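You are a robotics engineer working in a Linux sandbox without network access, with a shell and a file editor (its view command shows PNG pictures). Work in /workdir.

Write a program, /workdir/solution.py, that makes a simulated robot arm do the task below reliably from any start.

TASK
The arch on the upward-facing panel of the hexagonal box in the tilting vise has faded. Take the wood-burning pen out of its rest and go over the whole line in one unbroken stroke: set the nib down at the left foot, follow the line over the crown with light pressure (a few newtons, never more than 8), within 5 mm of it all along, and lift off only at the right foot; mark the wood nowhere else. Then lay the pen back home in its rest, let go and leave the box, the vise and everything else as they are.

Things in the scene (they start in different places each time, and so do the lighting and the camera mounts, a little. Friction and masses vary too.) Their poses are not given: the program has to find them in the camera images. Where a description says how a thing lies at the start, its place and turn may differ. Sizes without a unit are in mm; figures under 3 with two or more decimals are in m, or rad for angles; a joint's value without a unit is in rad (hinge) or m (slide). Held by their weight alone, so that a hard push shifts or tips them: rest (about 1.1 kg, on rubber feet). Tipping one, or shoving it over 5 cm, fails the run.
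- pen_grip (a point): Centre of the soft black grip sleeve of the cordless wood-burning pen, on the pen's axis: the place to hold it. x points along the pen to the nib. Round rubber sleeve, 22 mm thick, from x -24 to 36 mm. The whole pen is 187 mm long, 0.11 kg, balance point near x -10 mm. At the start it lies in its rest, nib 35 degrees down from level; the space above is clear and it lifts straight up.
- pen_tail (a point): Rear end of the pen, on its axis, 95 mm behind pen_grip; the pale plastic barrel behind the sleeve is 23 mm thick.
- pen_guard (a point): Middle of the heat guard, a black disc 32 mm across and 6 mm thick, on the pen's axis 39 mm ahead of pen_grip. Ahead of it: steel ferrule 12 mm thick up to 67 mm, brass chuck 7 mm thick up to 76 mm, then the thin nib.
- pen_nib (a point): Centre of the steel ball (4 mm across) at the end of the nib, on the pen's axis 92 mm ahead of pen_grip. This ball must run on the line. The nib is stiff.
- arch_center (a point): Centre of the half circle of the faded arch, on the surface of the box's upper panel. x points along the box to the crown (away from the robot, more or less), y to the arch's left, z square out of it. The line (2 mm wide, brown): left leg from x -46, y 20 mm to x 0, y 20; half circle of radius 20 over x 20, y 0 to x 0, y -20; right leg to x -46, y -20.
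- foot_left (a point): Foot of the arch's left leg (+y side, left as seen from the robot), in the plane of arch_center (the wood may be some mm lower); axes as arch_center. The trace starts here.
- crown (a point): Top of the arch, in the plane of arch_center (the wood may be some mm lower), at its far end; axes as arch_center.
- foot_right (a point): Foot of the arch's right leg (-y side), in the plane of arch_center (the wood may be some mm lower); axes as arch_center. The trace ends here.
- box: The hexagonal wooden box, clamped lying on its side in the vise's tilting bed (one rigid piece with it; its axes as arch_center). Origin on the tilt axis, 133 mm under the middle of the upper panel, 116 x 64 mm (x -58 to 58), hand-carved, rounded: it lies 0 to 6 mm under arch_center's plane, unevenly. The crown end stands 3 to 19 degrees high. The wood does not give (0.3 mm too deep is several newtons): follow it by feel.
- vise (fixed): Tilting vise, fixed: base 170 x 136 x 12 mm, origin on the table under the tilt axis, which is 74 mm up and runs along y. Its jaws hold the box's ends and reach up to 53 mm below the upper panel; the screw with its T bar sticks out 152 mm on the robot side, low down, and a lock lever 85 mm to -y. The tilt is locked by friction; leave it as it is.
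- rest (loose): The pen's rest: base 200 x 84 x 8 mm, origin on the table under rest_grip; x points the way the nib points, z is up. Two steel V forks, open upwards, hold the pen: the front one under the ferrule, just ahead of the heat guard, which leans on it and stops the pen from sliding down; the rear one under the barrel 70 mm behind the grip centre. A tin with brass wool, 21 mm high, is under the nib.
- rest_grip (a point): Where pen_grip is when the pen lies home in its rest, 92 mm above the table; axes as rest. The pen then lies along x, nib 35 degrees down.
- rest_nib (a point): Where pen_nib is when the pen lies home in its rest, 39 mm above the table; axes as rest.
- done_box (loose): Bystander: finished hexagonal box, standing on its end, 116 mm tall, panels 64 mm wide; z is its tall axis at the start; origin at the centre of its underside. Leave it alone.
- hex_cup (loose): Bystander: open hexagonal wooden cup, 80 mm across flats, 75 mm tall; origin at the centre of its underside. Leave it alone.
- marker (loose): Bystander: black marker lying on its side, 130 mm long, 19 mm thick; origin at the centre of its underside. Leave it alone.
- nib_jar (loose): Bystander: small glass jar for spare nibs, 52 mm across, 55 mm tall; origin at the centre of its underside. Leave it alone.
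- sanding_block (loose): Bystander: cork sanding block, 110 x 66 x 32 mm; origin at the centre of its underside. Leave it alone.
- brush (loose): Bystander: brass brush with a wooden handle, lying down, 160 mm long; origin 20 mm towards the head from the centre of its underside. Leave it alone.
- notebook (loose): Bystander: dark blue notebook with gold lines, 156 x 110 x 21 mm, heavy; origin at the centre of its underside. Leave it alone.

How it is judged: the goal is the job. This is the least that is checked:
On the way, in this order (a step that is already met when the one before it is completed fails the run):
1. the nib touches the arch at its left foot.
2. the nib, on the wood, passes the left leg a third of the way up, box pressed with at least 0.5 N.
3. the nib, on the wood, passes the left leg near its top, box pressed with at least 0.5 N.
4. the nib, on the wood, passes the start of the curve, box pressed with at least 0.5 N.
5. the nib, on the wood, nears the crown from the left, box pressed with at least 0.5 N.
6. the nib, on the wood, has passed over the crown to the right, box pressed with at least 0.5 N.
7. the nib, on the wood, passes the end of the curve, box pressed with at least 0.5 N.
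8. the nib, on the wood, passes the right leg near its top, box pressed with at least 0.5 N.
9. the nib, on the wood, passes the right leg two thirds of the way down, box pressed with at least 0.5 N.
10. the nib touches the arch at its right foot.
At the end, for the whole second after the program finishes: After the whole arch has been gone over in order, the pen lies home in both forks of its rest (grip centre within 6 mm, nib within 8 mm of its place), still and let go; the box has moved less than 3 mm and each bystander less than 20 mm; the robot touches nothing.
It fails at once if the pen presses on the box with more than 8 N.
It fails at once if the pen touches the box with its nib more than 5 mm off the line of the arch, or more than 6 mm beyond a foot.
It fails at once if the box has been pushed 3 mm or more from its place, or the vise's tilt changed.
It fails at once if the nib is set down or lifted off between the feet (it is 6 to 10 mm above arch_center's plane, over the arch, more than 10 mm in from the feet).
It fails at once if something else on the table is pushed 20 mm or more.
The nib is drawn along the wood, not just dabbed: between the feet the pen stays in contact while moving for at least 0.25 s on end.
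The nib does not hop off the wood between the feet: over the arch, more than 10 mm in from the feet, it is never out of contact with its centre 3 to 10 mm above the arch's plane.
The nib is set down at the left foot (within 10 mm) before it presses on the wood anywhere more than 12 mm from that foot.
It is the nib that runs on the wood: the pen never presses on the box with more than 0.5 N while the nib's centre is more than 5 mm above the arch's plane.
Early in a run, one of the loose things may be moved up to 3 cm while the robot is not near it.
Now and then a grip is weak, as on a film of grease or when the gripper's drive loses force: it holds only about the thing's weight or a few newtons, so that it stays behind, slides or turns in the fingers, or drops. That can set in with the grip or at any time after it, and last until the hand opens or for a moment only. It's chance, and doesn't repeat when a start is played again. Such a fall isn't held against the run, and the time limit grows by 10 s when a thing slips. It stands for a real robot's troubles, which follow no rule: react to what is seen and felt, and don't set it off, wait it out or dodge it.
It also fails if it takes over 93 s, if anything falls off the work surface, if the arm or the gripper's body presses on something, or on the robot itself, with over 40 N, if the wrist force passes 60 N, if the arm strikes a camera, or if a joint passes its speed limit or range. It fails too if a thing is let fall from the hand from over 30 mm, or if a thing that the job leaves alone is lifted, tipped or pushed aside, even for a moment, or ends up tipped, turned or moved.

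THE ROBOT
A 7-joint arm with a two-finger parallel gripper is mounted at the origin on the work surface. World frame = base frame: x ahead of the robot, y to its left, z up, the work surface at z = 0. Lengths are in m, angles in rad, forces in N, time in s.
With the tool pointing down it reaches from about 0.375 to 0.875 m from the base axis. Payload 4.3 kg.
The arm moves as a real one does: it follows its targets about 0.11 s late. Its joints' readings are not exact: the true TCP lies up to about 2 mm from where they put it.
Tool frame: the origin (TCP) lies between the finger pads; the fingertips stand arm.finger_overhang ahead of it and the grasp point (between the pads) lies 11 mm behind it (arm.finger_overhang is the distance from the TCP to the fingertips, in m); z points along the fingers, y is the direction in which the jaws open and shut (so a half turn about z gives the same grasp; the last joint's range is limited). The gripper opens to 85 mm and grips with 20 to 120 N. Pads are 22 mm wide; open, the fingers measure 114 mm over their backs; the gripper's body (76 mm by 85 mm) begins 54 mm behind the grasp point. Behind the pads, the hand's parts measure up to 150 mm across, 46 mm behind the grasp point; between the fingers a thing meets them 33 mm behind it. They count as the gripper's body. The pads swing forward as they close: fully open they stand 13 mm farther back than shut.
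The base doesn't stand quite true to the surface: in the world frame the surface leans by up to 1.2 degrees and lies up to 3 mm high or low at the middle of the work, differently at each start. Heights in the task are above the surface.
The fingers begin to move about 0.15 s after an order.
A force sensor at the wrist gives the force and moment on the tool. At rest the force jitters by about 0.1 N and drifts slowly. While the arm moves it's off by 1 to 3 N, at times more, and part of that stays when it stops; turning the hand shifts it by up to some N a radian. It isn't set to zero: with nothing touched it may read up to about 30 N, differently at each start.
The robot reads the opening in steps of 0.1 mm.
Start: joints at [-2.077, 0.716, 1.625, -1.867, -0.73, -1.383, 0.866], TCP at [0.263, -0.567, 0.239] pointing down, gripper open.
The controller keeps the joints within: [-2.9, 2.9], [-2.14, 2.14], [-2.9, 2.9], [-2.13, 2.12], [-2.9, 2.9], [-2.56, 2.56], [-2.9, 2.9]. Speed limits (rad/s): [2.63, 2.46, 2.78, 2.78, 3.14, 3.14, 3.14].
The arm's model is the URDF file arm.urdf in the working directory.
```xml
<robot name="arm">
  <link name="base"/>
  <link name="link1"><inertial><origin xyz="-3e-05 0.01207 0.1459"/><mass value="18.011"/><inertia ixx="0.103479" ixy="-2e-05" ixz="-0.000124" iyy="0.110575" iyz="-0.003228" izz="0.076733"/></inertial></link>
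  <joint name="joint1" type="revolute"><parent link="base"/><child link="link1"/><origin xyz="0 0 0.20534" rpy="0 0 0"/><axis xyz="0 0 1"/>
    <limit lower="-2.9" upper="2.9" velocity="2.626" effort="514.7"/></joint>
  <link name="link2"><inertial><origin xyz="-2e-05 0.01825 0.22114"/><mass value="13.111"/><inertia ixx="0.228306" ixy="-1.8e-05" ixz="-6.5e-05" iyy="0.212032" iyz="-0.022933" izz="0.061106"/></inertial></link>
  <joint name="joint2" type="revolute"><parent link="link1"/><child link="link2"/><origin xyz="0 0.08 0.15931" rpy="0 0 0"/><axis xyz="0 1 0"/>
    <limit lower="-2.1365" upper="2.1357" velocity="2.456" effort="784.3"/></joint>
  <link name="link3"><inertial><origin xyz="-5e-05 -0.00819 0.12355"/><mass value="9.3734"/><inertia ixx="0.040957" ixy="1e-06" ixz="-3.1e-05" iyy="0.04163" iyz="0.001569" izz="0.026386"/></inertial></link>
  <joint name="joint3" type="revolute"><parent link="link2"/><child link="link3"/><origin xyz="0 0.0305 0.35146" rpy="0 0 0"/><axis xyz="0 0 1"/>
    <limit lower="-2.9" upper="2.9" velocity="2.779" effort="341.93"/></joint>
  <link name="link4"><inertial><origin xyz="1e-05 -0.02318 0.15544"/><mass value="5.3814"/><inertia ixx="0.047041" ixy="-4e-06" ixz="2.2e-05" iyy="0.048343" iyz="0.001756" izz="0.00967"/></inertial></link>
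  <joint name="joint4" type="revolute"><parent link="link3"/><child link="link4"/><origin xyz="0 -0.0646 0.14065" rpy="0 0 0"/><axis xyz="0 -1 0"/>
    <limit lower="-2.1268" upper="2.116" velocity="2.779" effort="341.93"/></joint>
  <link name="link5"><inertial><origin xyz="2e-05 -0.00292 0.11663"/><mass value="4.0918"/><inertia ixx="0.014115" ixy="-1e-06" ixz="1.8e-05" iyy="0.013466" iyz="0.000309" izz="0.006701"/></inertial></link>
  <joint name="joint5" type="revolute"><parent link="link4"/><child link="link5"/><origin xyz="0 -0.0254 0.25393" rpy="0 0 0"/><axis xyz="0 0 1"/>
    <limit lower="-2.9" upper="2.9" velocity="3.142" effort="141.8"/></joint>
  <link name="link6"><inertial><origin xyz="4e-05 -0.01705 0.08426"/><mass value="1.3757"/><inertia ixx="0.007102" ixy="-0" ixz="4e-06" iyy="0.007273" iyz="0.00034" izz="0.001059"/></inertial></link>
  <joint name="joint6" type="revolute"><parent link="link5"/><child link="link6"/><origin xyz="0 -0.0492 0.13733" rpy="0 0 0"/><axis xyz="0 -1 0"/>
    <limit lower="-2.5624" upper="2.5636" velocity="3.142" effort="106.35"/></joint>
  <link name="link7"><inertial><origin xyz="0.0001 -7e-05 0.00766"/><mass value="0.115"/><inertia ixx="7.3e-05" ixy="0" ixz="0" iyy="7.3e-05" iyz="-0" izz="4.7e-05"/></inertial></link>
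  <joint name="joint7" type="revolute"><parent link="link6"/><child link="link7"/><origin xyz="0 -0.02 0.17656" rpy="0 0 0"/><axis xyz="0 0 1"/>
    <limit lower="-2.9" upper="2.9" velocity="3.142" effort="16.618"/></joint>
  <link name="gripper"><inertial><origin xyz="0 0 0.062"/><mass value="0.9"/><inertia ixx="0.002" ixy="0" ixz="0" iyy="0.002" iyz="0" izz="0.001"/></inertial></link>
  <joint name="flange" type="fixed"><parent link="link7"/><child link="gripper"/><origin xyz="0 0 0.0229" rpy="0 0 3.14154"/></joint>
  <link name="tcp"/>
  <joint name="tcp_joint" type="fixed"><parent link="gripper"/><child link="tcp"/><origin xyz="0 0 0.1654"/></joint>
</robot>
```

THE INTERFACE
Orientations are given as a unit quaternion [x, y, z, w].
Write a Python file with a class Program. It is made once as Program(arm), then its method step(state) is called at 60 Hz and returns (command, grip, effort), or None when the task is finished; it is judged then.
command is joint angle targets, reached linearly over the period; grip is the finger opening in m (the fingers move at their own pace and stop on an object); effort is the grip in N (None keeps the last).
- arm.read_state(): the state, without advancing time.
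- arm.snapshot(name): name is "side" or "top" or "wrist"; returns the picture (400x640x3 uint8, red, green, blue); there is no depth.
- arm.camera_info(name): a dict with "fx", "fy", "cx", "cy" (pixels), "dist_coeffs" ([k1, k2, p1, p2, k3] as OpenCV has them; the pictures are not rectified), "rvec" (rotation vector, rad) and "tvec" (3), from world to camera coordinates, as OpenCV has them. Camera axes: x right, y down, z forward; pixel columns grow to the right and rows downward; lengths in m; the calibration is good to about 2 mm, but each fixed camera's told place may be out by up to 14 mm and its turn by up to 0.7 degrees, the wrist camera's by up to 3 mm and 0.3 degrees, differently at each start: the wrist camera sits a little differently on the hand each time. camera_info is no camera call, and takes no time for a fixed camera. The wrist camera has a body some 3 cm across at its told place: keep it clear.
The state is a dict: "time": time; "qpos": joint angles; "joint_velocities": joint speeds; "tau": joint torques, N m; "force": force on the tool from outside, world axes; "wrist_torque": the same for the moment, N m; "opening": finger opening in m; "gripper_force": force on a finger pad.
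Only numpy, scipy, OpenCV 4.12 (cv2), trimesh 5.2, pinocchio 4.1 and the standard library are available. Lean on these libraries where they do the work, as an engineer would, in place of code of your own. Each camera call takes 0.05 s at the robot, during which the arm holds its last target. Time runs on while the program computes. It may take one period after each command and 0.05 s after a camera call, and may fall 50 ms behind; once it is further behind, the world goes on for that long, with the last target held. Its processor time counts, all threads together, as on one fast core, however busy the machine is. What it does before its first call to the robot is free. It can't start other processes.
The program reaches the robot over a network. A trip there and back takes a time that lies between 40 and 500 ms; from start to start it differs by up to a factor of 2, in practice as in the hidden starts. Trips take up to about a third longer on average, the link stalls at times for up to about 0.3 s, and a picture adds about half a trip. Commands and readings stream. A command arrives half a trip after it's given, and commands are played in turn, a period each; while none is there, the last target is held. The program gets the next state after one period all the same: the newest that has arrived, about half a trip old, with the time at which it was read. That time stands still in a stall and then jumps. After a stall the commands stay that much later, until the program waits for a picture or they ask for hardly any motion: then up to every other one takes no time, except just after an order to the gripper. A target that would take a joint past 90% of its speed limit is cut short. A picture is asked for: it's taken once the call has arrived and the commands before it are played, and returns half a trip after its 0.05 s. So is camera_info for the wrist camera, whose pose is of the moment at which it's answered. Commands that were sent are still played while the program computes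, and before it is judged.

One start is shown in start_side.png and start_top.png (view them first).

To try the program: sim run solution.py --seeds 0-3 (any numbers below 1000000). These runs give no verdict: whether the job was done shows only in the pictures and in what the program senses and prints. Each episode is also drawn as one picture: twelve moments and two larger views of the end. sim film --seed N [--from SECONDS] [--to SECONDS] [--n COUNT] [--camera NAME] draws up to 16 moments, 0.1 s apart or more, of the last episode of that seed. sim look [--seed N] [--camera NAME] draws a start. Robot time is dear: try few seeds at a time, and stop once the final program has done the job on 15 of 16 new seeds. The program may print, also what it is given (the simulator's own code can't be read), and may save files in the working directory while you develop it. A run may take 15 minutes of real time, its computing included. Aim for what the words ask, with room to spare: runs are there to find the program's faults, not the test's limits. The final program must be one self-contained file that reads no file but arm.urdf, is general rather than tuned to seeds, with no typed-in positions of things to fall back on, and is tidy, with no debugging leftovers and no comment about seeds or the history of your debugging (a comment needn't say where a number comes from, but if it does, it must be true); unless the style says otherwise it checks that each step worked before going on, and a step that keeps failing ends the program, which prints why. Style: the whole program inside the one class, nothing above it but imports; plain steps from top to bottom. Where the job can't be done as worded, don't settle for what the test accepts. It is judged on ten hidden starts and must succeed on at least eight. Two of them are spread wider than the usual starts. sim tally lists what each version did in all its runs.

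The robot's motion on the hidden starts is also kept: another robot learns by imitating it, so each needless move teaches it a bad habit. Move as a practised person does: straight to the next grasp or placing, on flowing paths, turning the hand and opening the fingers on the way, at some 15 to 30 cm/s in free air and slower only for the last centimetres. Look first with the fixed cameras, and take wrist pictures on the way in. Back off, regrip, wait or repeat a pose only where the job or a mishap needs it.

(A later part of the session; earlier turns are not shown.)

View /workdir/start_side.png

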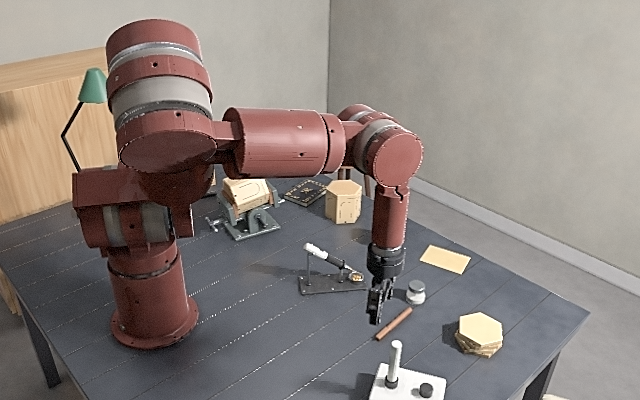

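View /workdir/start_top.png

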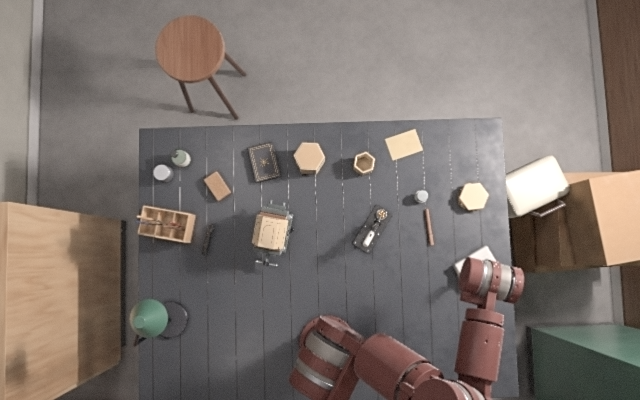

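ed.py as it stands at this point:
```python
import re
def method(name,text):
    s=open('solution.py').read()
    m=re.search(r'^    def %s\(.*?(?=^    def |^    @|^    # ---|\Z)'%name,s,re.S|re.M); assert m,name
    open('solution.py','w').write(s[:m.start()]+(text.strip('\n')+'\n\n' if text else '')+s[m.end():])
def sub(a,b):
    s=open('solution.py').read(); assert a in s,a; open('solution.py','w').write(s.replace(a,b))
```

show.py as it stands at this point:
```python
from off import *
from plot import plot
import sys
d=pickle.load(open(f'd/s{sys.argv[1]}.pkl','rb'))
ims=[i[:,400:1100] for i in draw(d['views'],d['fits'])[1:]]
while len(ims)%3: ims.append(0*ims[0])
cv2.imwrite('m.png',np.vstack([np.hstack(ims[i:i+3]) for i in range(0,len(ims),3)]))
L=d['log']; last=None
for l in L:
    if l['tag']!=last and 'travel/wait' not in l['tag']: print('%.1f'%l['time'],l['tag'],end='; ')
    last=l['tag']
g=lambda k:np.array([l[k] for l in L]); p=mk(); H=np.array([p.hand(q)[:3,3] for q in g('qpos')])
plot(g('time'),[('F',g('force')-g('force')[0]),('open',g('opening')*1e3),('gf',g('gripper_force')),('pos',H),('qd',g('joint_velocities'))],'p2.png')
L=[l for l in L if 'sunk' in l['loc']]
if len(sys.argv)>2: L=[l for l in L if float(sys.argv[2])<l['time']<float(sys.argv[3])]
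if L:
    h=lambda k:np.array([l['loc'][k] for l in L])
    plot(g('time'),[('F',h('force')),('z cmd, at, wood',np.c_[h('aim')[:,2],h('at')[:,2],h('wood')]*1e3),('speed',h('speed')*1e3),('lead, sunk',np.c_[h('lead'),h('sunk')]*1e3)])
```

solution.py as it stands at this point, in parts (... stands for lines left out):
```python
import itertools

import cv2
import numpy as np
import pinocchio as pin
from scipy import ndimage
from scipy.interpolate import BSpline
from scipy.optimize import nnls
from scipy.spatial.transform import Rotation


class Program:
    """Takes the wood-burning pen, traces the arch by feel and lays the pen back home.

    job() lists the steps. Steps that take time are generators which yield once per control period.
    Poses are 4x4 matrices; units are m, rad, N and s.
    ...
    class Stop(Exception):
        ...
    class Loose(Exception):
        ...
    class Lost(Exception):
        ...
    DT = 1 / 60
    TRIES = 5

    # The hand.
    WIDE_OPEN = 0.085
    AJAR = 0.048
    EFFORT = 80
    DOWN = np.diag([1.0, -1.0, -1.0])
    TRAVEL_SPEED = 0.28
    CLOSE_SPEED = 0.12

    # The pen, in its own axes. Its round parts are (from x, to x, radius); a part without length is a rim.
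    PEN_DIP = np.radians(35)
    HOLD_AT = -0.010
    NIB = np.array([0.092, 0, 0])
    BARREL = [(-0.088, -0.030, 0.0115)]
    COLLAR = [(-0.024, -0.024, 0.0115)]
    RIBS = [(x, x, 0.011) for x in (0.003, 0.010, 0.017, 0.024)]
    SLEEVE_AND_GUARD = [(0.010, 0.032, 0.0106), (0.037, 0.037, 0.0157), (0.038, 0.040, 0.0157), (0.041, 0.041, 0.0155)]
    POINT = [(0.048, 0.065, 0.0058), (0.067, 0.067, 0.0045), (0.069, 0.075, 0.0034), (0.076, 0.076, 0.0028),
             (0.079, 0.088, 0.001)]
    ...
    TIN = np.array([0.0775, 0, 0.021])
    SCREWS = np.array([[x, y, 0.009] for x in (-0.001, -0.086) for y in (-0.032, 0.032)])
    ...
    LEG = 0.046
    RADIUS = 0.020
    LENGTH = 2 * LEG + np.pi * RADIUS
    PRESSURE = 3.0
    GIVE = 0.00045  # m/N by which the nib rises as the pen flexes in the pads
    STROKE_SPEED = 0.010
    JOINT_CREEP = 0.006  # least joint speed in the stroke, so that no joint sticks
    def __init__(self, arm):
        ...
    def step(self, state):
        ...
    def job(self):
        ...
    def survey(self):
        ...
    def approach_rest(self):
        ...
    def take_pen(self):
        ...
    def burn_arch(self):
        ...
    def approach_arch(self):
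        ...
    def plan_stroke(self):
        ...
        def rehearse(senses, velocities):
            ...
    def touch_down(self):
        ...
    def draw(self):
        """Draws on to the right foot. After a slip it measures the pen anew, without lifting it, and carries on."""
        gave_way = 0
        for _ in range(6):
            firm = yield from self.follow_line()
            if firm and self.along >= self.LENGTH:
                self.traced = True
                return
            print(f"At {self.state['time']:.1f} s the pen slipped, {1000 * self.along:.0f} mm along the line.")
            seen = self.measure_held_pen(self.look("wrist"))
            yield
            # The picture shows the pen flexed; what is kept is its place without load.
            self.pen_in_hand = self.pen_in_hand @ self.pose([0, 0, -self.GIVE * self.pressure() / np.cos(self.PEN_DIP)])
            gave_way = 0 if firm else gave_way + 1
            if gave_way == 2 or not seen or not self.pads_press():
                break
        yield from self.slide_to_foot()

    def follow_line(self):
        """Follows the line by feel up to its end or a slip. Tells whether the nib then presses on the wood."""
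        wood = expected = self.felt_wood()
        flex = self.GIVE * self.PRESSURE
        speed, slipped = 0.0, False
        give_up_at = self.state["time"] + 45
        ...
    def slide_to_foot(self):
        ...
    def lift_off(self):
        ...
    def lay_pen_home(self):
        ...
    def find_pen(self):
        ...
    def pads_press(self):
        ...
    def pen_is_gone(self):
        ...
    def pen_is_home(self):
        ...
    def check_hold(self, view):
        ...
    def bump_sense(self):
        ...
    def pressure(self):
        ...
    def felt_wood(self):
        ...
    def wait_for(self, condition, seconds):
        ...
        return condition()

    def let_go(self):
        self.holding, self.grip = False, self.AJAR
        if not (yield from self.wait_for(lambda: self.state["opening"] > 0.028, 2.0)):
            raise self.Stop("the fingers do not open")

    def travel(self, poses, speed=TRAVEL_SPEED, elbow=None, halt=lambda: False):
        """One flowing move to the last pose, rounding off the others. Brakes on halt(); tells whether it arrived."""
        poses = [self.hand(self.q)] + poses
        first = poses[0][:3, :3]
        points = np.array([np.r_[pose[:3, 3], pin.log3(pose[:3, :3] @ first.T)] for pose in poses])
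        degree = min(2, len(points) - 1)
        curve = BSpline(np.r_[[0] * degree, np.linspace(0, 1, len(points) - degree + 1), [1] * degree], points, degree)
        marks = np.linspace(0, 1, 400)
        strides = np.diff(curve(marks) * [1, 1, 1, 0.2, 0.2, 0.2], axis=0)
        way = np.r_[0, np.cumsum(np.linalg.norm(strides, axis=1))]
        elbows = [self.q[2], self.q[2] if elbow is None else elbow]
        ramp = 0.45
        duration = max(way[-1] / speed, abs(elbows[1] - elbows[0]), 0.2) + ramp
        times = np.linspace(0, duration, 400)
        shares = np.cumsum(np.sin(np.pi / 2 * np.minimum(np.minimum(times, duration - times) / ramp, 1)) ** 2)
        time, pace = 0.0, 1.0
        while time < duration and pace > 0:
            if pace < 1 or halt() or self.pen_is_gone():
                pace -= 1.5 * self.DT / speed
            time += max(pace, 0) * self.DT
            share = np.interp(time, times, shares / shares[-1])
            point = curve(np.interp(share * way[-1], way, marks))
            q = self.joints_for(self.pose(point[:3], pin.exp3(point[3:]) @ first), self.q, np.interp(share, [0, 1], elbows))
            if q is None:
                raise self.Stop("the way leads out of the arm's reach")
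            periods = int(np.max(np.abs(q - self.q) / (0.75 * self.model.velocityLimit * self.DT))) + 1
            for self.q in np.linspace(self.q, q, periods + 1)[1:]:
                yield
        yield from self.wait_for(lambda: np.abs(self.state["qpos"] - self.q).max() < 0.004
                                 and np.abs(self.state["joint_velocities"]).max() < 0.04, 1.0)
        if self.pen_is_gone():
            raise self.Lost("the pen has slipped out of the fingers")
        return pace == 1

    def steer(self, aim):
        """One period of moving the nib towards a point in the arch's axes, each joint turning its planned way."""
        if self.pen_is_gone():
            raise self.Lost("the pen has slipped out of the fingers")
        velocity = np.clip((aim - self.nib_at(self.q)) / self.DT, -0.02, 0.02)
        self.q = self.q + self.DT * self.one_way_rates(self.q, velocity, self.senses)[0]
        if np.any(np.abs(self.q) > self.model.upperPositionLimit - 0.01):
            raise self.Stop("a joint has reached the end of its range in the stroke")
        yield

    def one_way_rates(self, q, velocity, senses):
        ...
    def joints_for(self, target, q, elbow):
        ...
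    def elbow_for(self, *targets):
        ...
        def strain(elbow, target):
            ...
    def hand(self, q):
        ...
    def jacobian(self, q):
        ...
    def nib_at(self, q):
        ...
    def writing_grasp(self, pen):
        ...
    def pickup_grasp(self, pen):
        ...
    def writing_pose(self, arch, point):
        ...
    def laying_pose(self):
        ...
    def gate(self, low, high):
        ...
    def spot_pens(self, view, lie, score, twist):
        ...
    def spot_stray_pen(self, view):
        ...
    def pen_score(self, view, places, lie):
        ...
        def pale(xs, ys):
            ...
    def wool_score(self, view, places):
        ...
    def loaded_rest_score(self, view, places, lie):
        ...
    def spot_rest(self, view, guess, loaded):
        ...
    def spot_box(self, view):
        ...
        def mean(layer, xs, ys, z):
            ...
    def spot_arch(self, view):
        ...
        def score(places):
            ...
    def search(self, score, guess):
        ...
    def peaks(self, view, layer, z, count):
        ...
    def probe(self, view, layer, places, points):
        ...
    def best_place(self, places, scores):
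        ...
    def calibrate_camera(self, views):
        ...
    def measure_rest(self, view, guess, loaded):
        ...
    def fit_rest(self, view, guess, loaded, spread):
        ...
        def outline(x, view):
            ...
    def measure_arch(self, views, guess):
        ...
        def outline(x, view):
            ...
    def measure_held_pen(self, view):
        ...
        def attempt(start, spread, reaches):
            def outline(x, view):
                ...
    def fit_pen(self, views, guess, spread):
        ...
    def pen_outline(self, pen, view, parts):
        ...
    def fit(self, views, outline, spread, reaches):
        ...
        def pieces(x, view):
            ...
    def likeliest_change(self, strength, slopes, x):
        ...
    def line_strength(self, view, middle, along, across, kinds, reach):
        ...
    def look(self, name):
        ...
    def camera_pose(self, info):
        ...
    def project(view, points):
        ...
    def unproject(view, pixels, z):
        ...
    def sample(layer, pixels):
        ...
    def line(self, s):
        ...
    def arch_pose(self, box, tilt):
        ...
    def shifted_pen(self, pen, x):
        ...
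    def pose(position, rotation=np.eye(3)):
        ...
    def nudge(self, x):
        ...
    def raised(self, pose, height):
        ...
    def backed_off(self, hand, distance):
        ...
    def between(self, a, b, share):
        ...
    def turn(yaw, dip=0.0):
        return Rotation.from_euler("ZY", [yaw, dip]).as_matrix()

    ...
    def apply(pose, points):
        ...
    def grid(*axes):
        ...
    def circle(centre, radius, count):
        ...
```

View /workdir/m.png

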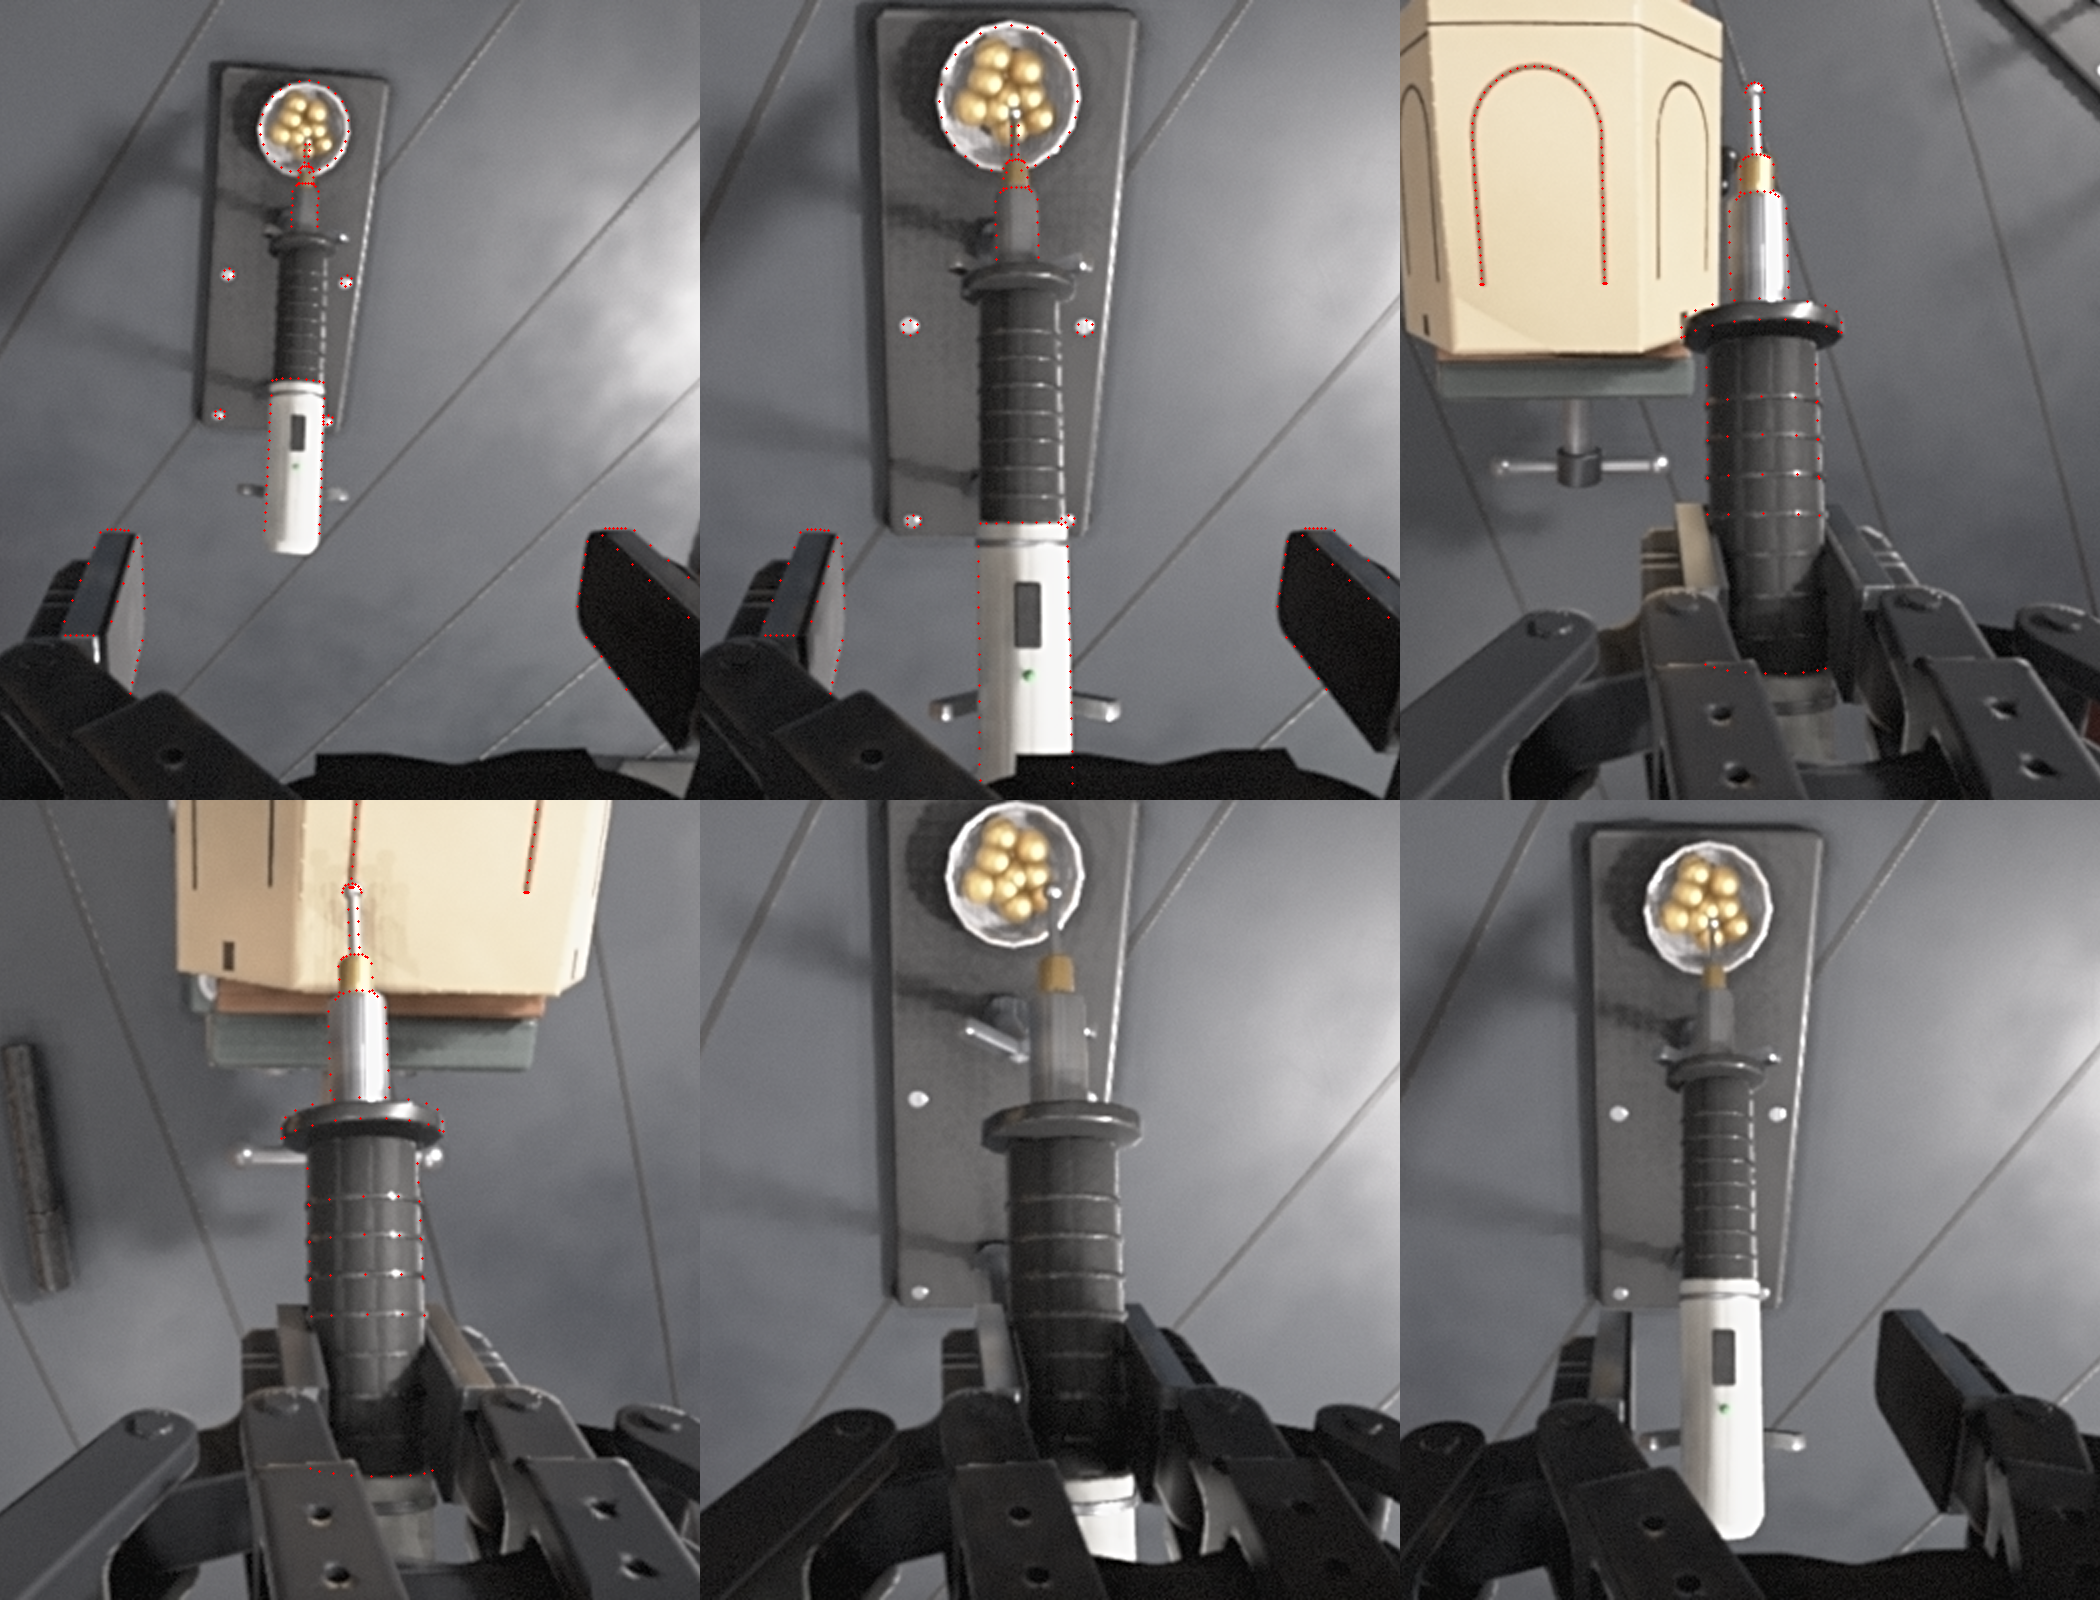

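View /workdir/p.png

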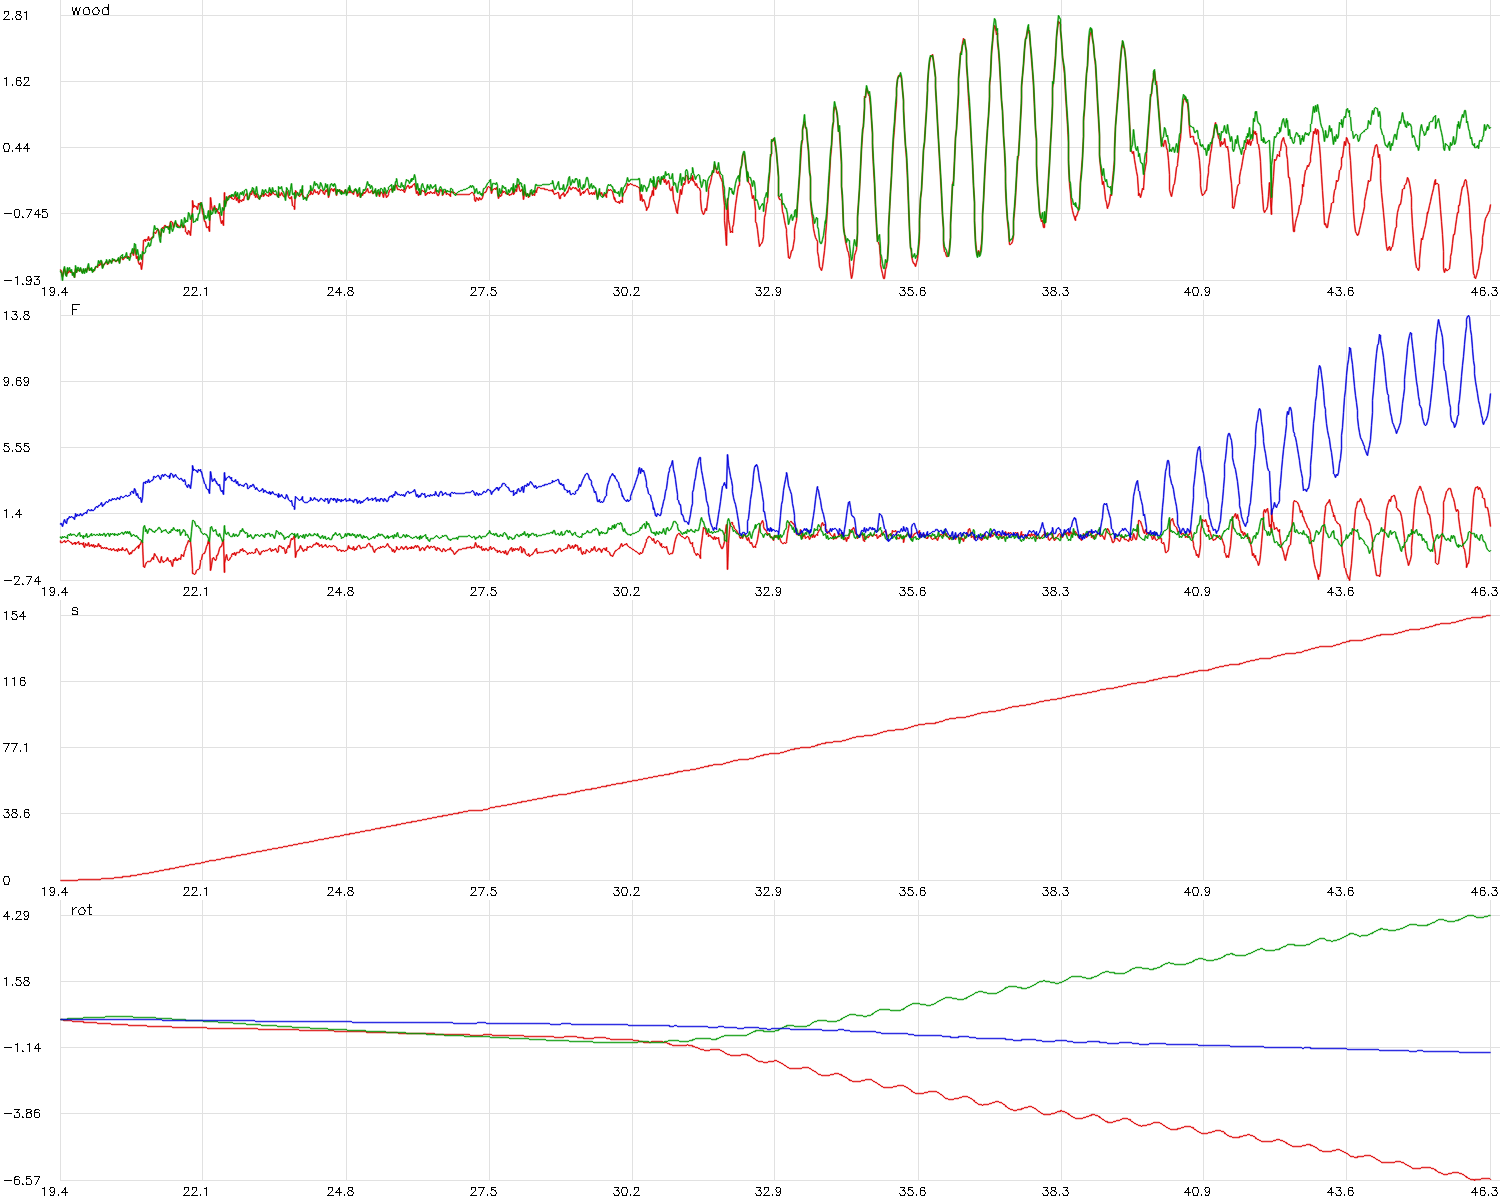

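```bash
cd /workdir; python - <<'E'
from ed import *
method('travel','''
    def travel(self, poses, speed=TRAVEL_SPEED, elbow=None, halt=lambda: False):
        """One flowing move to the last pose, rounding off the others. Brakes on halt(); tells whether it arrived."""
        length, pose_at = self.route([self.hand(self.q)] + poses)
        elbows = [self.q[2], self.q[2] if elbow is None else elbow]
        ramp = 0.45
        duration = max(length / speed, abs(elbows[1] - elbows[0]) / self.ELBOW_SPEED, 0.2) + ramp
        times = np.linspace(0, duration, 400)
        shares = np.cumsum(np.sin(np.pi / 2 * np.minimum(np.minimum(times, duration - times) / ramp, 1)) ** 2)
        time, pace = 0.0, 1.0
        while time < duration and pace > 0:
            if pace < 1 or halt() or self.pen_is_gone():
                pace -= self.BRAKING * self.DT / speed
            time += max(pace, 0) * self.DT
            share = np.interp(time, times, shares / shares[-1])
            goal = self.joints_for(pose_at(share), self.q, np.interp(share, [0, 1], elbows))
            if goal is None:
                raise self.Stop("the way leads out of the arm's reach")
            periods = int(np.max(np.abs(goal - self.q) / (0.75 * self.model.velocityLimit * self.DT))) + 1
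            for q in np.linspace(self.q, goal, periods + 1)[1:]:
                self.q = q
                yield
        yield from self.wait_for(self.has_caught_up, 1.0)
        if self.pen_is_gone():
            raise self.Lost("the pen has slipped out of the fingers")
        return pace == 1

    def route(self, poses):
        """A spline that swings around the arm's base: its length, and its pose for a share of that length."""
        points = np.array([self.to_polar(pose) for pose in poses])
        degree = min(2, len(points) - 1)
        curve = BSpline(np.r_[[0] * degree, np.linspace(0, 1, len(points) - degree + 1), [1] * degree], points, degree)
        marks = np.linspace(0, 1, 400)
        strides = np.diff(curve(marks) * [1, points[:, 0].mean(), 1, 0.15, 0.3, 0.3], axis=0)
        way = np.r_[0, np.cumsum(np.linalg.norm(strides, axis=1))]
        return way[-1], lambda share: self.from_polar(curve(np.interp(share * way[-1], way, marks)))

    def has_caught_up(self):
        return np.abs(self.state["qpos"] - self.q).max() < 0.004 and np.abs(self.state["joint_velocities"]).max() < 0.04
''')
method('between','''
    def between(self, start, end, share):
        return self.from_polar((1 - share) * self.to_polar(start) + share * self.to_polar(end))

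    def to_polar(self, hand):
        """A pose of the hand as radius, bearing and height, and its roll, pitch and yaw from facing outwards."""
        x, y, z = hand[:3, 3]
        bearing = np.arctan2(y, x)
        return np.r_[np.hypot(x, y), bearing, z, pin.rpy.matrixToRpy(self.turn(-bearing) @ hand[:3, :3] @ self.DOWN)]

    def from_polar(self, polar):
        radius, bearing, z, roll, pitch, yaw = polar
        return self.pose([radius * np.cos(bearing), radius * np.sin(bearing), z],
                         pin.rpy.rpyToMatrix(roll, pitch, bearing + yaw) @ self.DOWN)
''')
sub('Rotation.from_euler("ZY", [yaw, dip]).as_matrix()','pin.rpy.rpyToMatrix(0.0, dip, yaw)')
sub("from scipy.spatial.transform import Rotation\n","")
sub("    CLOSE_SPEED = 0.12\n","    CLOSE_SPEED = 0.12\n    ELBOW_SPEED = 1.0\n    BRAKING = 1.5\n")
E
cat > mock.py <<'E'
import numpy as np, sys, io, contextlib, pinocchio as pin
from solution import Program
q0=np.array([-2.077, 0.716, 1.625, -1.867, -0.73, -1.383, 0.866])
class M(Program):
    def survey(s): s.q=q0.copy(); s.box=s.B; s.rest_guesses=[s.R]
    def look(s,n): return None
    def read_state(s): return s.state
    def measure_rest(s,*a,**k): s.rest=s.R; return True
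    def calibrate_camera(s,v): pass
    def measure_held_pen(s,v): return True
    def spot_arch(s,v): pass
    def measure_arch(s,*a): s.arch=s.A
    def fit_pen(s,v,g,sp): return g,1
def run(seed):
    r=np.random.default_rng(seed); p=M(None); p.arm=p
    while 1:
        a=[r.uniform(.39,.68),r.uniform(-.35,.39),0]; b=[r.uniform(.36,.70),r.uniform(-.3,.4),0]
        if abs(a[1]-b[1])>.16: break
    p.R=p.pose(a,p.turn(r.uniform(-1.1,1.1))); p.B=p.pose(b,p.turn(r.uniform(-.55,.55))); p.A=p.arch_pose(p.B,r.uniform(.05,.33)); iA=np.linalg.inv(p.A)
    D=r.integers(14,34); Q=[q0]*D; g=.085; t=0; F=[]; clear=1; rot=0; k=r.uniform(1500,4000); ph=r.uniform(0,6); tag=''
    body=np.r_[p.grid([-.011,.011],[-.04,.04],[.008]),p.grid([-.02,.02],[-.075,.075],[-.057]),[[.084,-.022,-.12]]]; penp=p.grid([-.095,-.04,.04,.092],[0],[0])
    o=io.StringIO()
    while 1:
        q=Q[-D]; f=np.zeros(3); H=p.hand(q); pts=p.apply(H,body)
        G=p.steps; tg=[]
        while G is not None: tg.append(G.gi_code.co_name); G=G.gi_yieldfrom
        if p.holding:
            n=p.apply(iA@H@p.pen_in_hand,p.NIB)
            if 'steer' in tg:
                f=p.A[:3,2]*k*max(0,-.001+.003*np.sin(n[0]*60+n[1]*30+ph)-n[2]); rot=max(rot,np.linalg.norm(pin.log3(p.attitude.T@H[:3,:3])))
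                if 'follow_line' in tg and p.along>.002: F.append(np.linalg.norm(f))
            if not(abs(n[0])<.058 and abs(n[1])<.032): pts=np.r_[pts,p.apply(H@p.pen_in_hand,penp)]
        l=p.apply(iA,pts); c=np.linalg.norm(np.maximum(np.c_[abs(l[:,0])-.062,np.maximum(abs(l[:,1])-.064,(abs(l[:,1])-.032)*.866+l[:,2]*.5),l[:,2]],0),axis=1).min()
        if c<clear: clear=c; tag=tg[-2:]
        with contextlib.redirect_stdout(o): c=p.step(dict(time=t,qpos=q,joint_velocities=(Q[-D+1]-q)*60,force=f+r.normal(0,.15,3),opening=max(g,.02),gripper_force=80*(g==0)))
        if c is None: break
        Q.append(c[0]); g=c[1]; t+=1/60
    return seed,o.getvalue().strip(),tg[-2:],np.round(a+b,2),t,min(F,default=3),max(F,default=3),clear,rot,np.abs(np.diff(Q,axis=0)).max()*60,tag
if __name__=='__main__':
    from multiprocessing import Pool
    R=Pool(4).map(run,range(300))
    for r in R:
        if not r[1].startswith('Done') or r[7]<.02 or r[8]>.33: print(*[round(x,3) if isinstance(x,float) else x for x in r])
    print(np.percentile([r[4:10] for r in R if r[1].startswith('Done')],[0,5,50,95,100],axis=0).round(3))
E
export OMP_NUM_THREADS=1 OPENBLAS_NUM_THREADS=1; time python mock.py; python show.py 2; sim film --seed 2 --from 14 --to 32 --n 12 --camera wrist
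```

View /workdir/p.png

View /workdir/p2.png

```text
12 Stopped: the way leads out of the arm's reach. ['approach_arch', 'travel'] [ 0.46  0.35  0.    0.42 -0.17  0.  ] 10.983 3 3 0.098 0 0.706 ['approach_rest', 'travel']
22 Stopped: the way leads out of the arm's reach. ['approach_arch', 'travel'] [ 0.5  -0.2   0.    0.39  0.16  0.  ] 6.817 3 3 0.137 0 1.156 ['approach_arch', 'travel']
25 Stopped: the way leads out of the arm's reach. ['approach_arch', 'travel'] [ 0.44 -0.35  0.    0.43 -0.04  0.  ] 6.933 3 3 0.125 0 1.0 ['approach_arch', 'travel']
39 Stopped: the way leads out of the arm's reach. ['approach_arch', 'travel'] [ 0.56  0.24  0.    0.41 -0.14  0.  ] 9.1 3 3 0.108 0 0.777 ['approach_arch', 'travel']
59 Stopped: the way leads out of the arm's reach. ['approach_arch', 'travel'] [ 0.56  0.26  0.    0.4  -0.04  0.  ] 9.367 3 3 0.143 0 0.708 ['approach_arch', 'travel']
66 Stopped: the way leads out of the arm's reach. ['approach_arch', 'travel'] [0.53 0.28 0.   0.39 0.01 0.  ] 8.983 3 3 0.091 0 0.745 ['approach_arch', 'travel']
74 Stopped: the way leads out of the arm's reach. ['approach_arch', 'travel'] [0.55 0.04 0.   0.36 0.22 0.  ] 8.767 3 3 0.094 0 0.873 ['approach_arch', 'travel']
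80 Stopped: the way leads out of the arm's reach. ['approach_arch', 'travel'] [ 0.6  -0.34  0.    0.37  0.12  0.  ] 8.317 3 3 0.092 0 1.066 ['approach_arch', 'travel']
82 Stopped: the way leads out of the arm's reach. ['approach_arch', 'travel'] [ 0.51  0.34  0.    0.44 -0.09  0.  ] 10.7 3 3 0.1 0 0.738 ['approach_arch', 'travel']
87 Stopped: the way leads out of the arm's reach. ['approach_arch', 'travel'] [0.56 0.23 0.   0.42 0.04 0.  ] 9.583 3 3 0.087 0 0.941 ['approach_arch', 'travel']
88 Stopped: the way leads out of the arm's reach. ['approach_arch', 'travel'] [ 0.58 -0.26  0.    0.42 -0.08  0.  ] 6.7 3 3 0.088 0 1.104 ['approach_arch', 'travel']
90 Done: the arch is traced and the pen is home. ['travel', 'wait_for'] [ 0.5   0.15  0.    0.54 -0.01  0.  ] 44.033 1.072 4.714 0.009 0.256 0.856 ['approach_arch', 'travel']
95 Stopped: the way leads out of the arm's reach. ['approach_arch', 'travel'] [ 0.55  0.33  0.    0.44 -0.03  0.  ] 9.65 3 3 0.122 0 0.711 ['approach_arch', 'travel']
98 Stopped: the way leads out of the arm's reach. ['approach_arch', 'travel'] [ 0.66  0.28  0.    0.38 -0.1   0.  ] 9.917 3 3 0.12 0 0.668 ['approach_arch', 'travel']
105 Stopped: the way leads out of the arm's reach. ['approach_arch', 'travel'] [0.58 0.38 0.   0.39 0.05 0.  ] 9.233 3 3 0.105 0 0.861 ['approach_arch', 'travel']
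106 Stopped: the way leads out of the arm's reach. ['approach_arch', 'travel'] [ 0.67 -0.32  0.    0.4   0.02  0.  ] 8.65 3 3 0.081 0 1.039 ['approach_arch', 'travel']
108 Stopped: the way leads out of the arm's reach. ['approach_arch', 'travel'] [ 0.64  0.12  0.    0.4  -0.05  0.  ] 8.017 3 3 0.107 0 0.941 ['approach_arch', 'travel']
113 Stopped: the way leads out of the arm's reach. ['approach_arch', 'travel'] [ 0.41 -0.24  0.    0.41  0.13  0.  ] 7.2 3 3 0.1 0 1.18 ['approach_arch', 'travel']
136 Stopped: the way leads out of the arm's reach. ['approach_arch', 'travel'] [ 0.43 -0.3   0.    0.4  -0.04  0.  ] 7.533 3 3 0.102 0 1.278 ['approach_arch', 'travel']
141 Stopped: the way leads out of the arm's reach. ['approach_arch', 'travel'] [ 0.6   0.39  0.    0.36 -0.17  0.  ] 10.15 3 3 0.104 0 0.695 ['approach_arch', 'travel']
145 Stopped: the way leads out of the arm's reach. ['approach_arch', 'travel'] [ 0.47  0.32  0.    0.46 -0.    0.  ] 10.667 3 3 0.074 0 0.71 ['approach_arch', 'travel']
152 Stopped: the way leads out of the arm's reach. ['approach_arch', 'travel'] [ 0.45 -0.16  0.    0.38  0.08  0.  ] 6.517 3 3 0.105 0 1.158 ['approach_arch', 'travel']
159 Stopped: the way leads out of the arm's reach. ['approach_arch', 'travel'] [ 0.62  0.08  0.    0.48 -0.1   0.  ] 10.017 3 3 0.056 0 0.809 ['approach_arch', 'travel']
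161 Stopped: the way leads out of the arm's reach. ['approach_arch', 'travel'] [ 0.53  0.19  0.    0.44 -0.12  0.  ] 9.55 3 3 0.085 0 0.815 ['approach_arch', 'travel']
182 Stopped: the way leads out of the arm's reach. ['approach_arch', 'travel'] [ 0.58  0.37  0.    0.39 -0.12  0.  ] 10.45 3 3 0.089 0 0.683 ['approach_arch', 'travel']
186 Stopped: the way leads out of the arm's reach. ['approach_arch', 'travel'] [0.57 0.36 0.   0.45 0.06 0.  ] 9.7 3 3 0.083 0 0.7 ['approach_arch', 'travel']
191 Stopped: the way leads out of the arm's reach. ['approach_arch', 'travel'] [ 0.67  0.24  0.    0.39 -0.02  0.  ] 9.067 3 3 0.1 0 0.837 ['approach_arch', 'travel']
200 Stopped: the way leads out of the arm's reach. ['approach_arch', 'travel'] [ 0.58  0.14  0.    0.37 -0.18  0.  ] 8.567 3 3 0.106 0 0.819 ['approach_arch', 'travel']
211 Stopped: the way leads out of the arm's reach. ['approach_arch', 'travel'] [ 0.52 -0.07  0.    0.43  0.15  0.  ] 8.883 3 3 0.1 0 0.991 ['approach_arch', 'travel']
229 Stopped: the way leads out of the arm's reach. ['approach_arch', 'travel'] [ 0.65  0.33  0.    0.36 -0.09  0.  ] 9.95 3 3 0.143 0 0.755 ['approach_arch', 'travel']
231 Stopped: the way leads out of the arm's reach. ['approach_arch', 'travel'] [ 0.55  0.29  0.    0.41 -0.01  0.  ] 9.367 3 3 0.144 0 0.767 ['approach_arch', 'travel']
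233 Stopped: the way leads out of the arm's reach. ['approach_arch', 'travel'] [ 0.43  0.19  0.    0.36 -0.04  0.  ] 8.367 3 3 0.087 0 0.789 ['take_pen', 'travel']
241 Stopped: the way leads out of the arm's reach. ['approach_arch', 'travel'] [ 0.51 -0.25  0.    0.45  0.13  0.  ] 8.7 3 3 0.078 0 1.113 ['approach_arch', 'travel']
251 Stopped: the way leads out of the arm's reach. ['approach_arch', 'travel'] [ 0.55  0.31  0.    0.43 -0.04  0.  ] 9.967 3 3 0.099 0 0.737 ['approach_arch', 'travel']
262 Done: the arch is traced and the pen is home. ['travel', 'wait_for'] [0.63 0.09 0.   0.66 0.26 0.  ] 38.167 1.834 4.292 0.017 0.09 1.004 ['approach_arch', 'travel']
277 Stopped: the way leads out of the arm's reach. ['approach_arch', 'travel'] [ 0.56  0.07  0.    0.41 -0.19  0.  ] 8.383 3 3 0.112 0 0.869 ['approach_rest', 'travel']
279 Stopped: the way leads out of the arm's reach. ['approach_arch', 'travel'] [ 0.4   0.28  0.    0.39 -0.18  0.  ] 10.083 3 3 0.085 0 0.733 ['approach_rest', 'travel']
281 Stopped: the way leads out of the arm's reach. ['approach_arch', 'travel'] [0.52 0.32 0.   0.44 0.03 0.  ] 9.35 3 3 0.092 0 0.712 ['approach_arch', 'travel']
286 Stopped: the way leads out of the arm's reach. ['approach_arch', 'travel'] [ 0.51  0.22  0.    0.39 -0.1   0.  ] 8.5 3 3 0.097 0 0.799 ['approach_arch', 'travel']
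290 Stopped: the way leads out of the arm's reach. ['approach_arch', 'travel'] [ 0.55  0.04  0.    0.4  -0.17  0.  ] 9.117 3 3 0.066 0 1.093 ['approach_arch', 'travel']
[[3.3350e+01 0.0000e+00 4.1820e+00 9.0000e-03 6.0000e-02 6.6500e-01]
 [3.4588e+01 4.7900e-01 4.2710e+00 2.7000e-02 8.5000e-02 7.4100e-01]
 [4.0667e+01 1.4840e+00 4.6060e+00 3.6000e-02 1.5100e-01 9.6200e-01]
 [4.7713e+01 1.8470e+00 5.2820e+00 4.1000e-02 2.4700e-01 1.1790e+00]
 [5.0967e+01 1.9400e+00 5.9580e+00 4.2000e-02 3.0300e-01 1.6380e+00]]
0.0 approach_rest/travel; 2.5 approach_rest/travel; 3.9 take_pen/travel; 5.1 take_pen/wait_for; 5.5 burn_arch/approach_arch/travel; 8.5 burn_arch/approach_arch/travel; 9.9 burn_arch/touch_down/steer; 14.2 burn_arch/draw/follow_line/steer; 31.6 burn_arch/lift_off/steer; 31.9 lay_pen_home/travel; 35.3 lay_pen_home/travel; 36.7 lay_pen_home/let_go/wait_for; 37.0 lay_pen_home/travel; 37.9 ; picture: /workdir/pics/part_0_2.png

real	0m45.182s
user	2m47.250s
sys	0m0.376s
```

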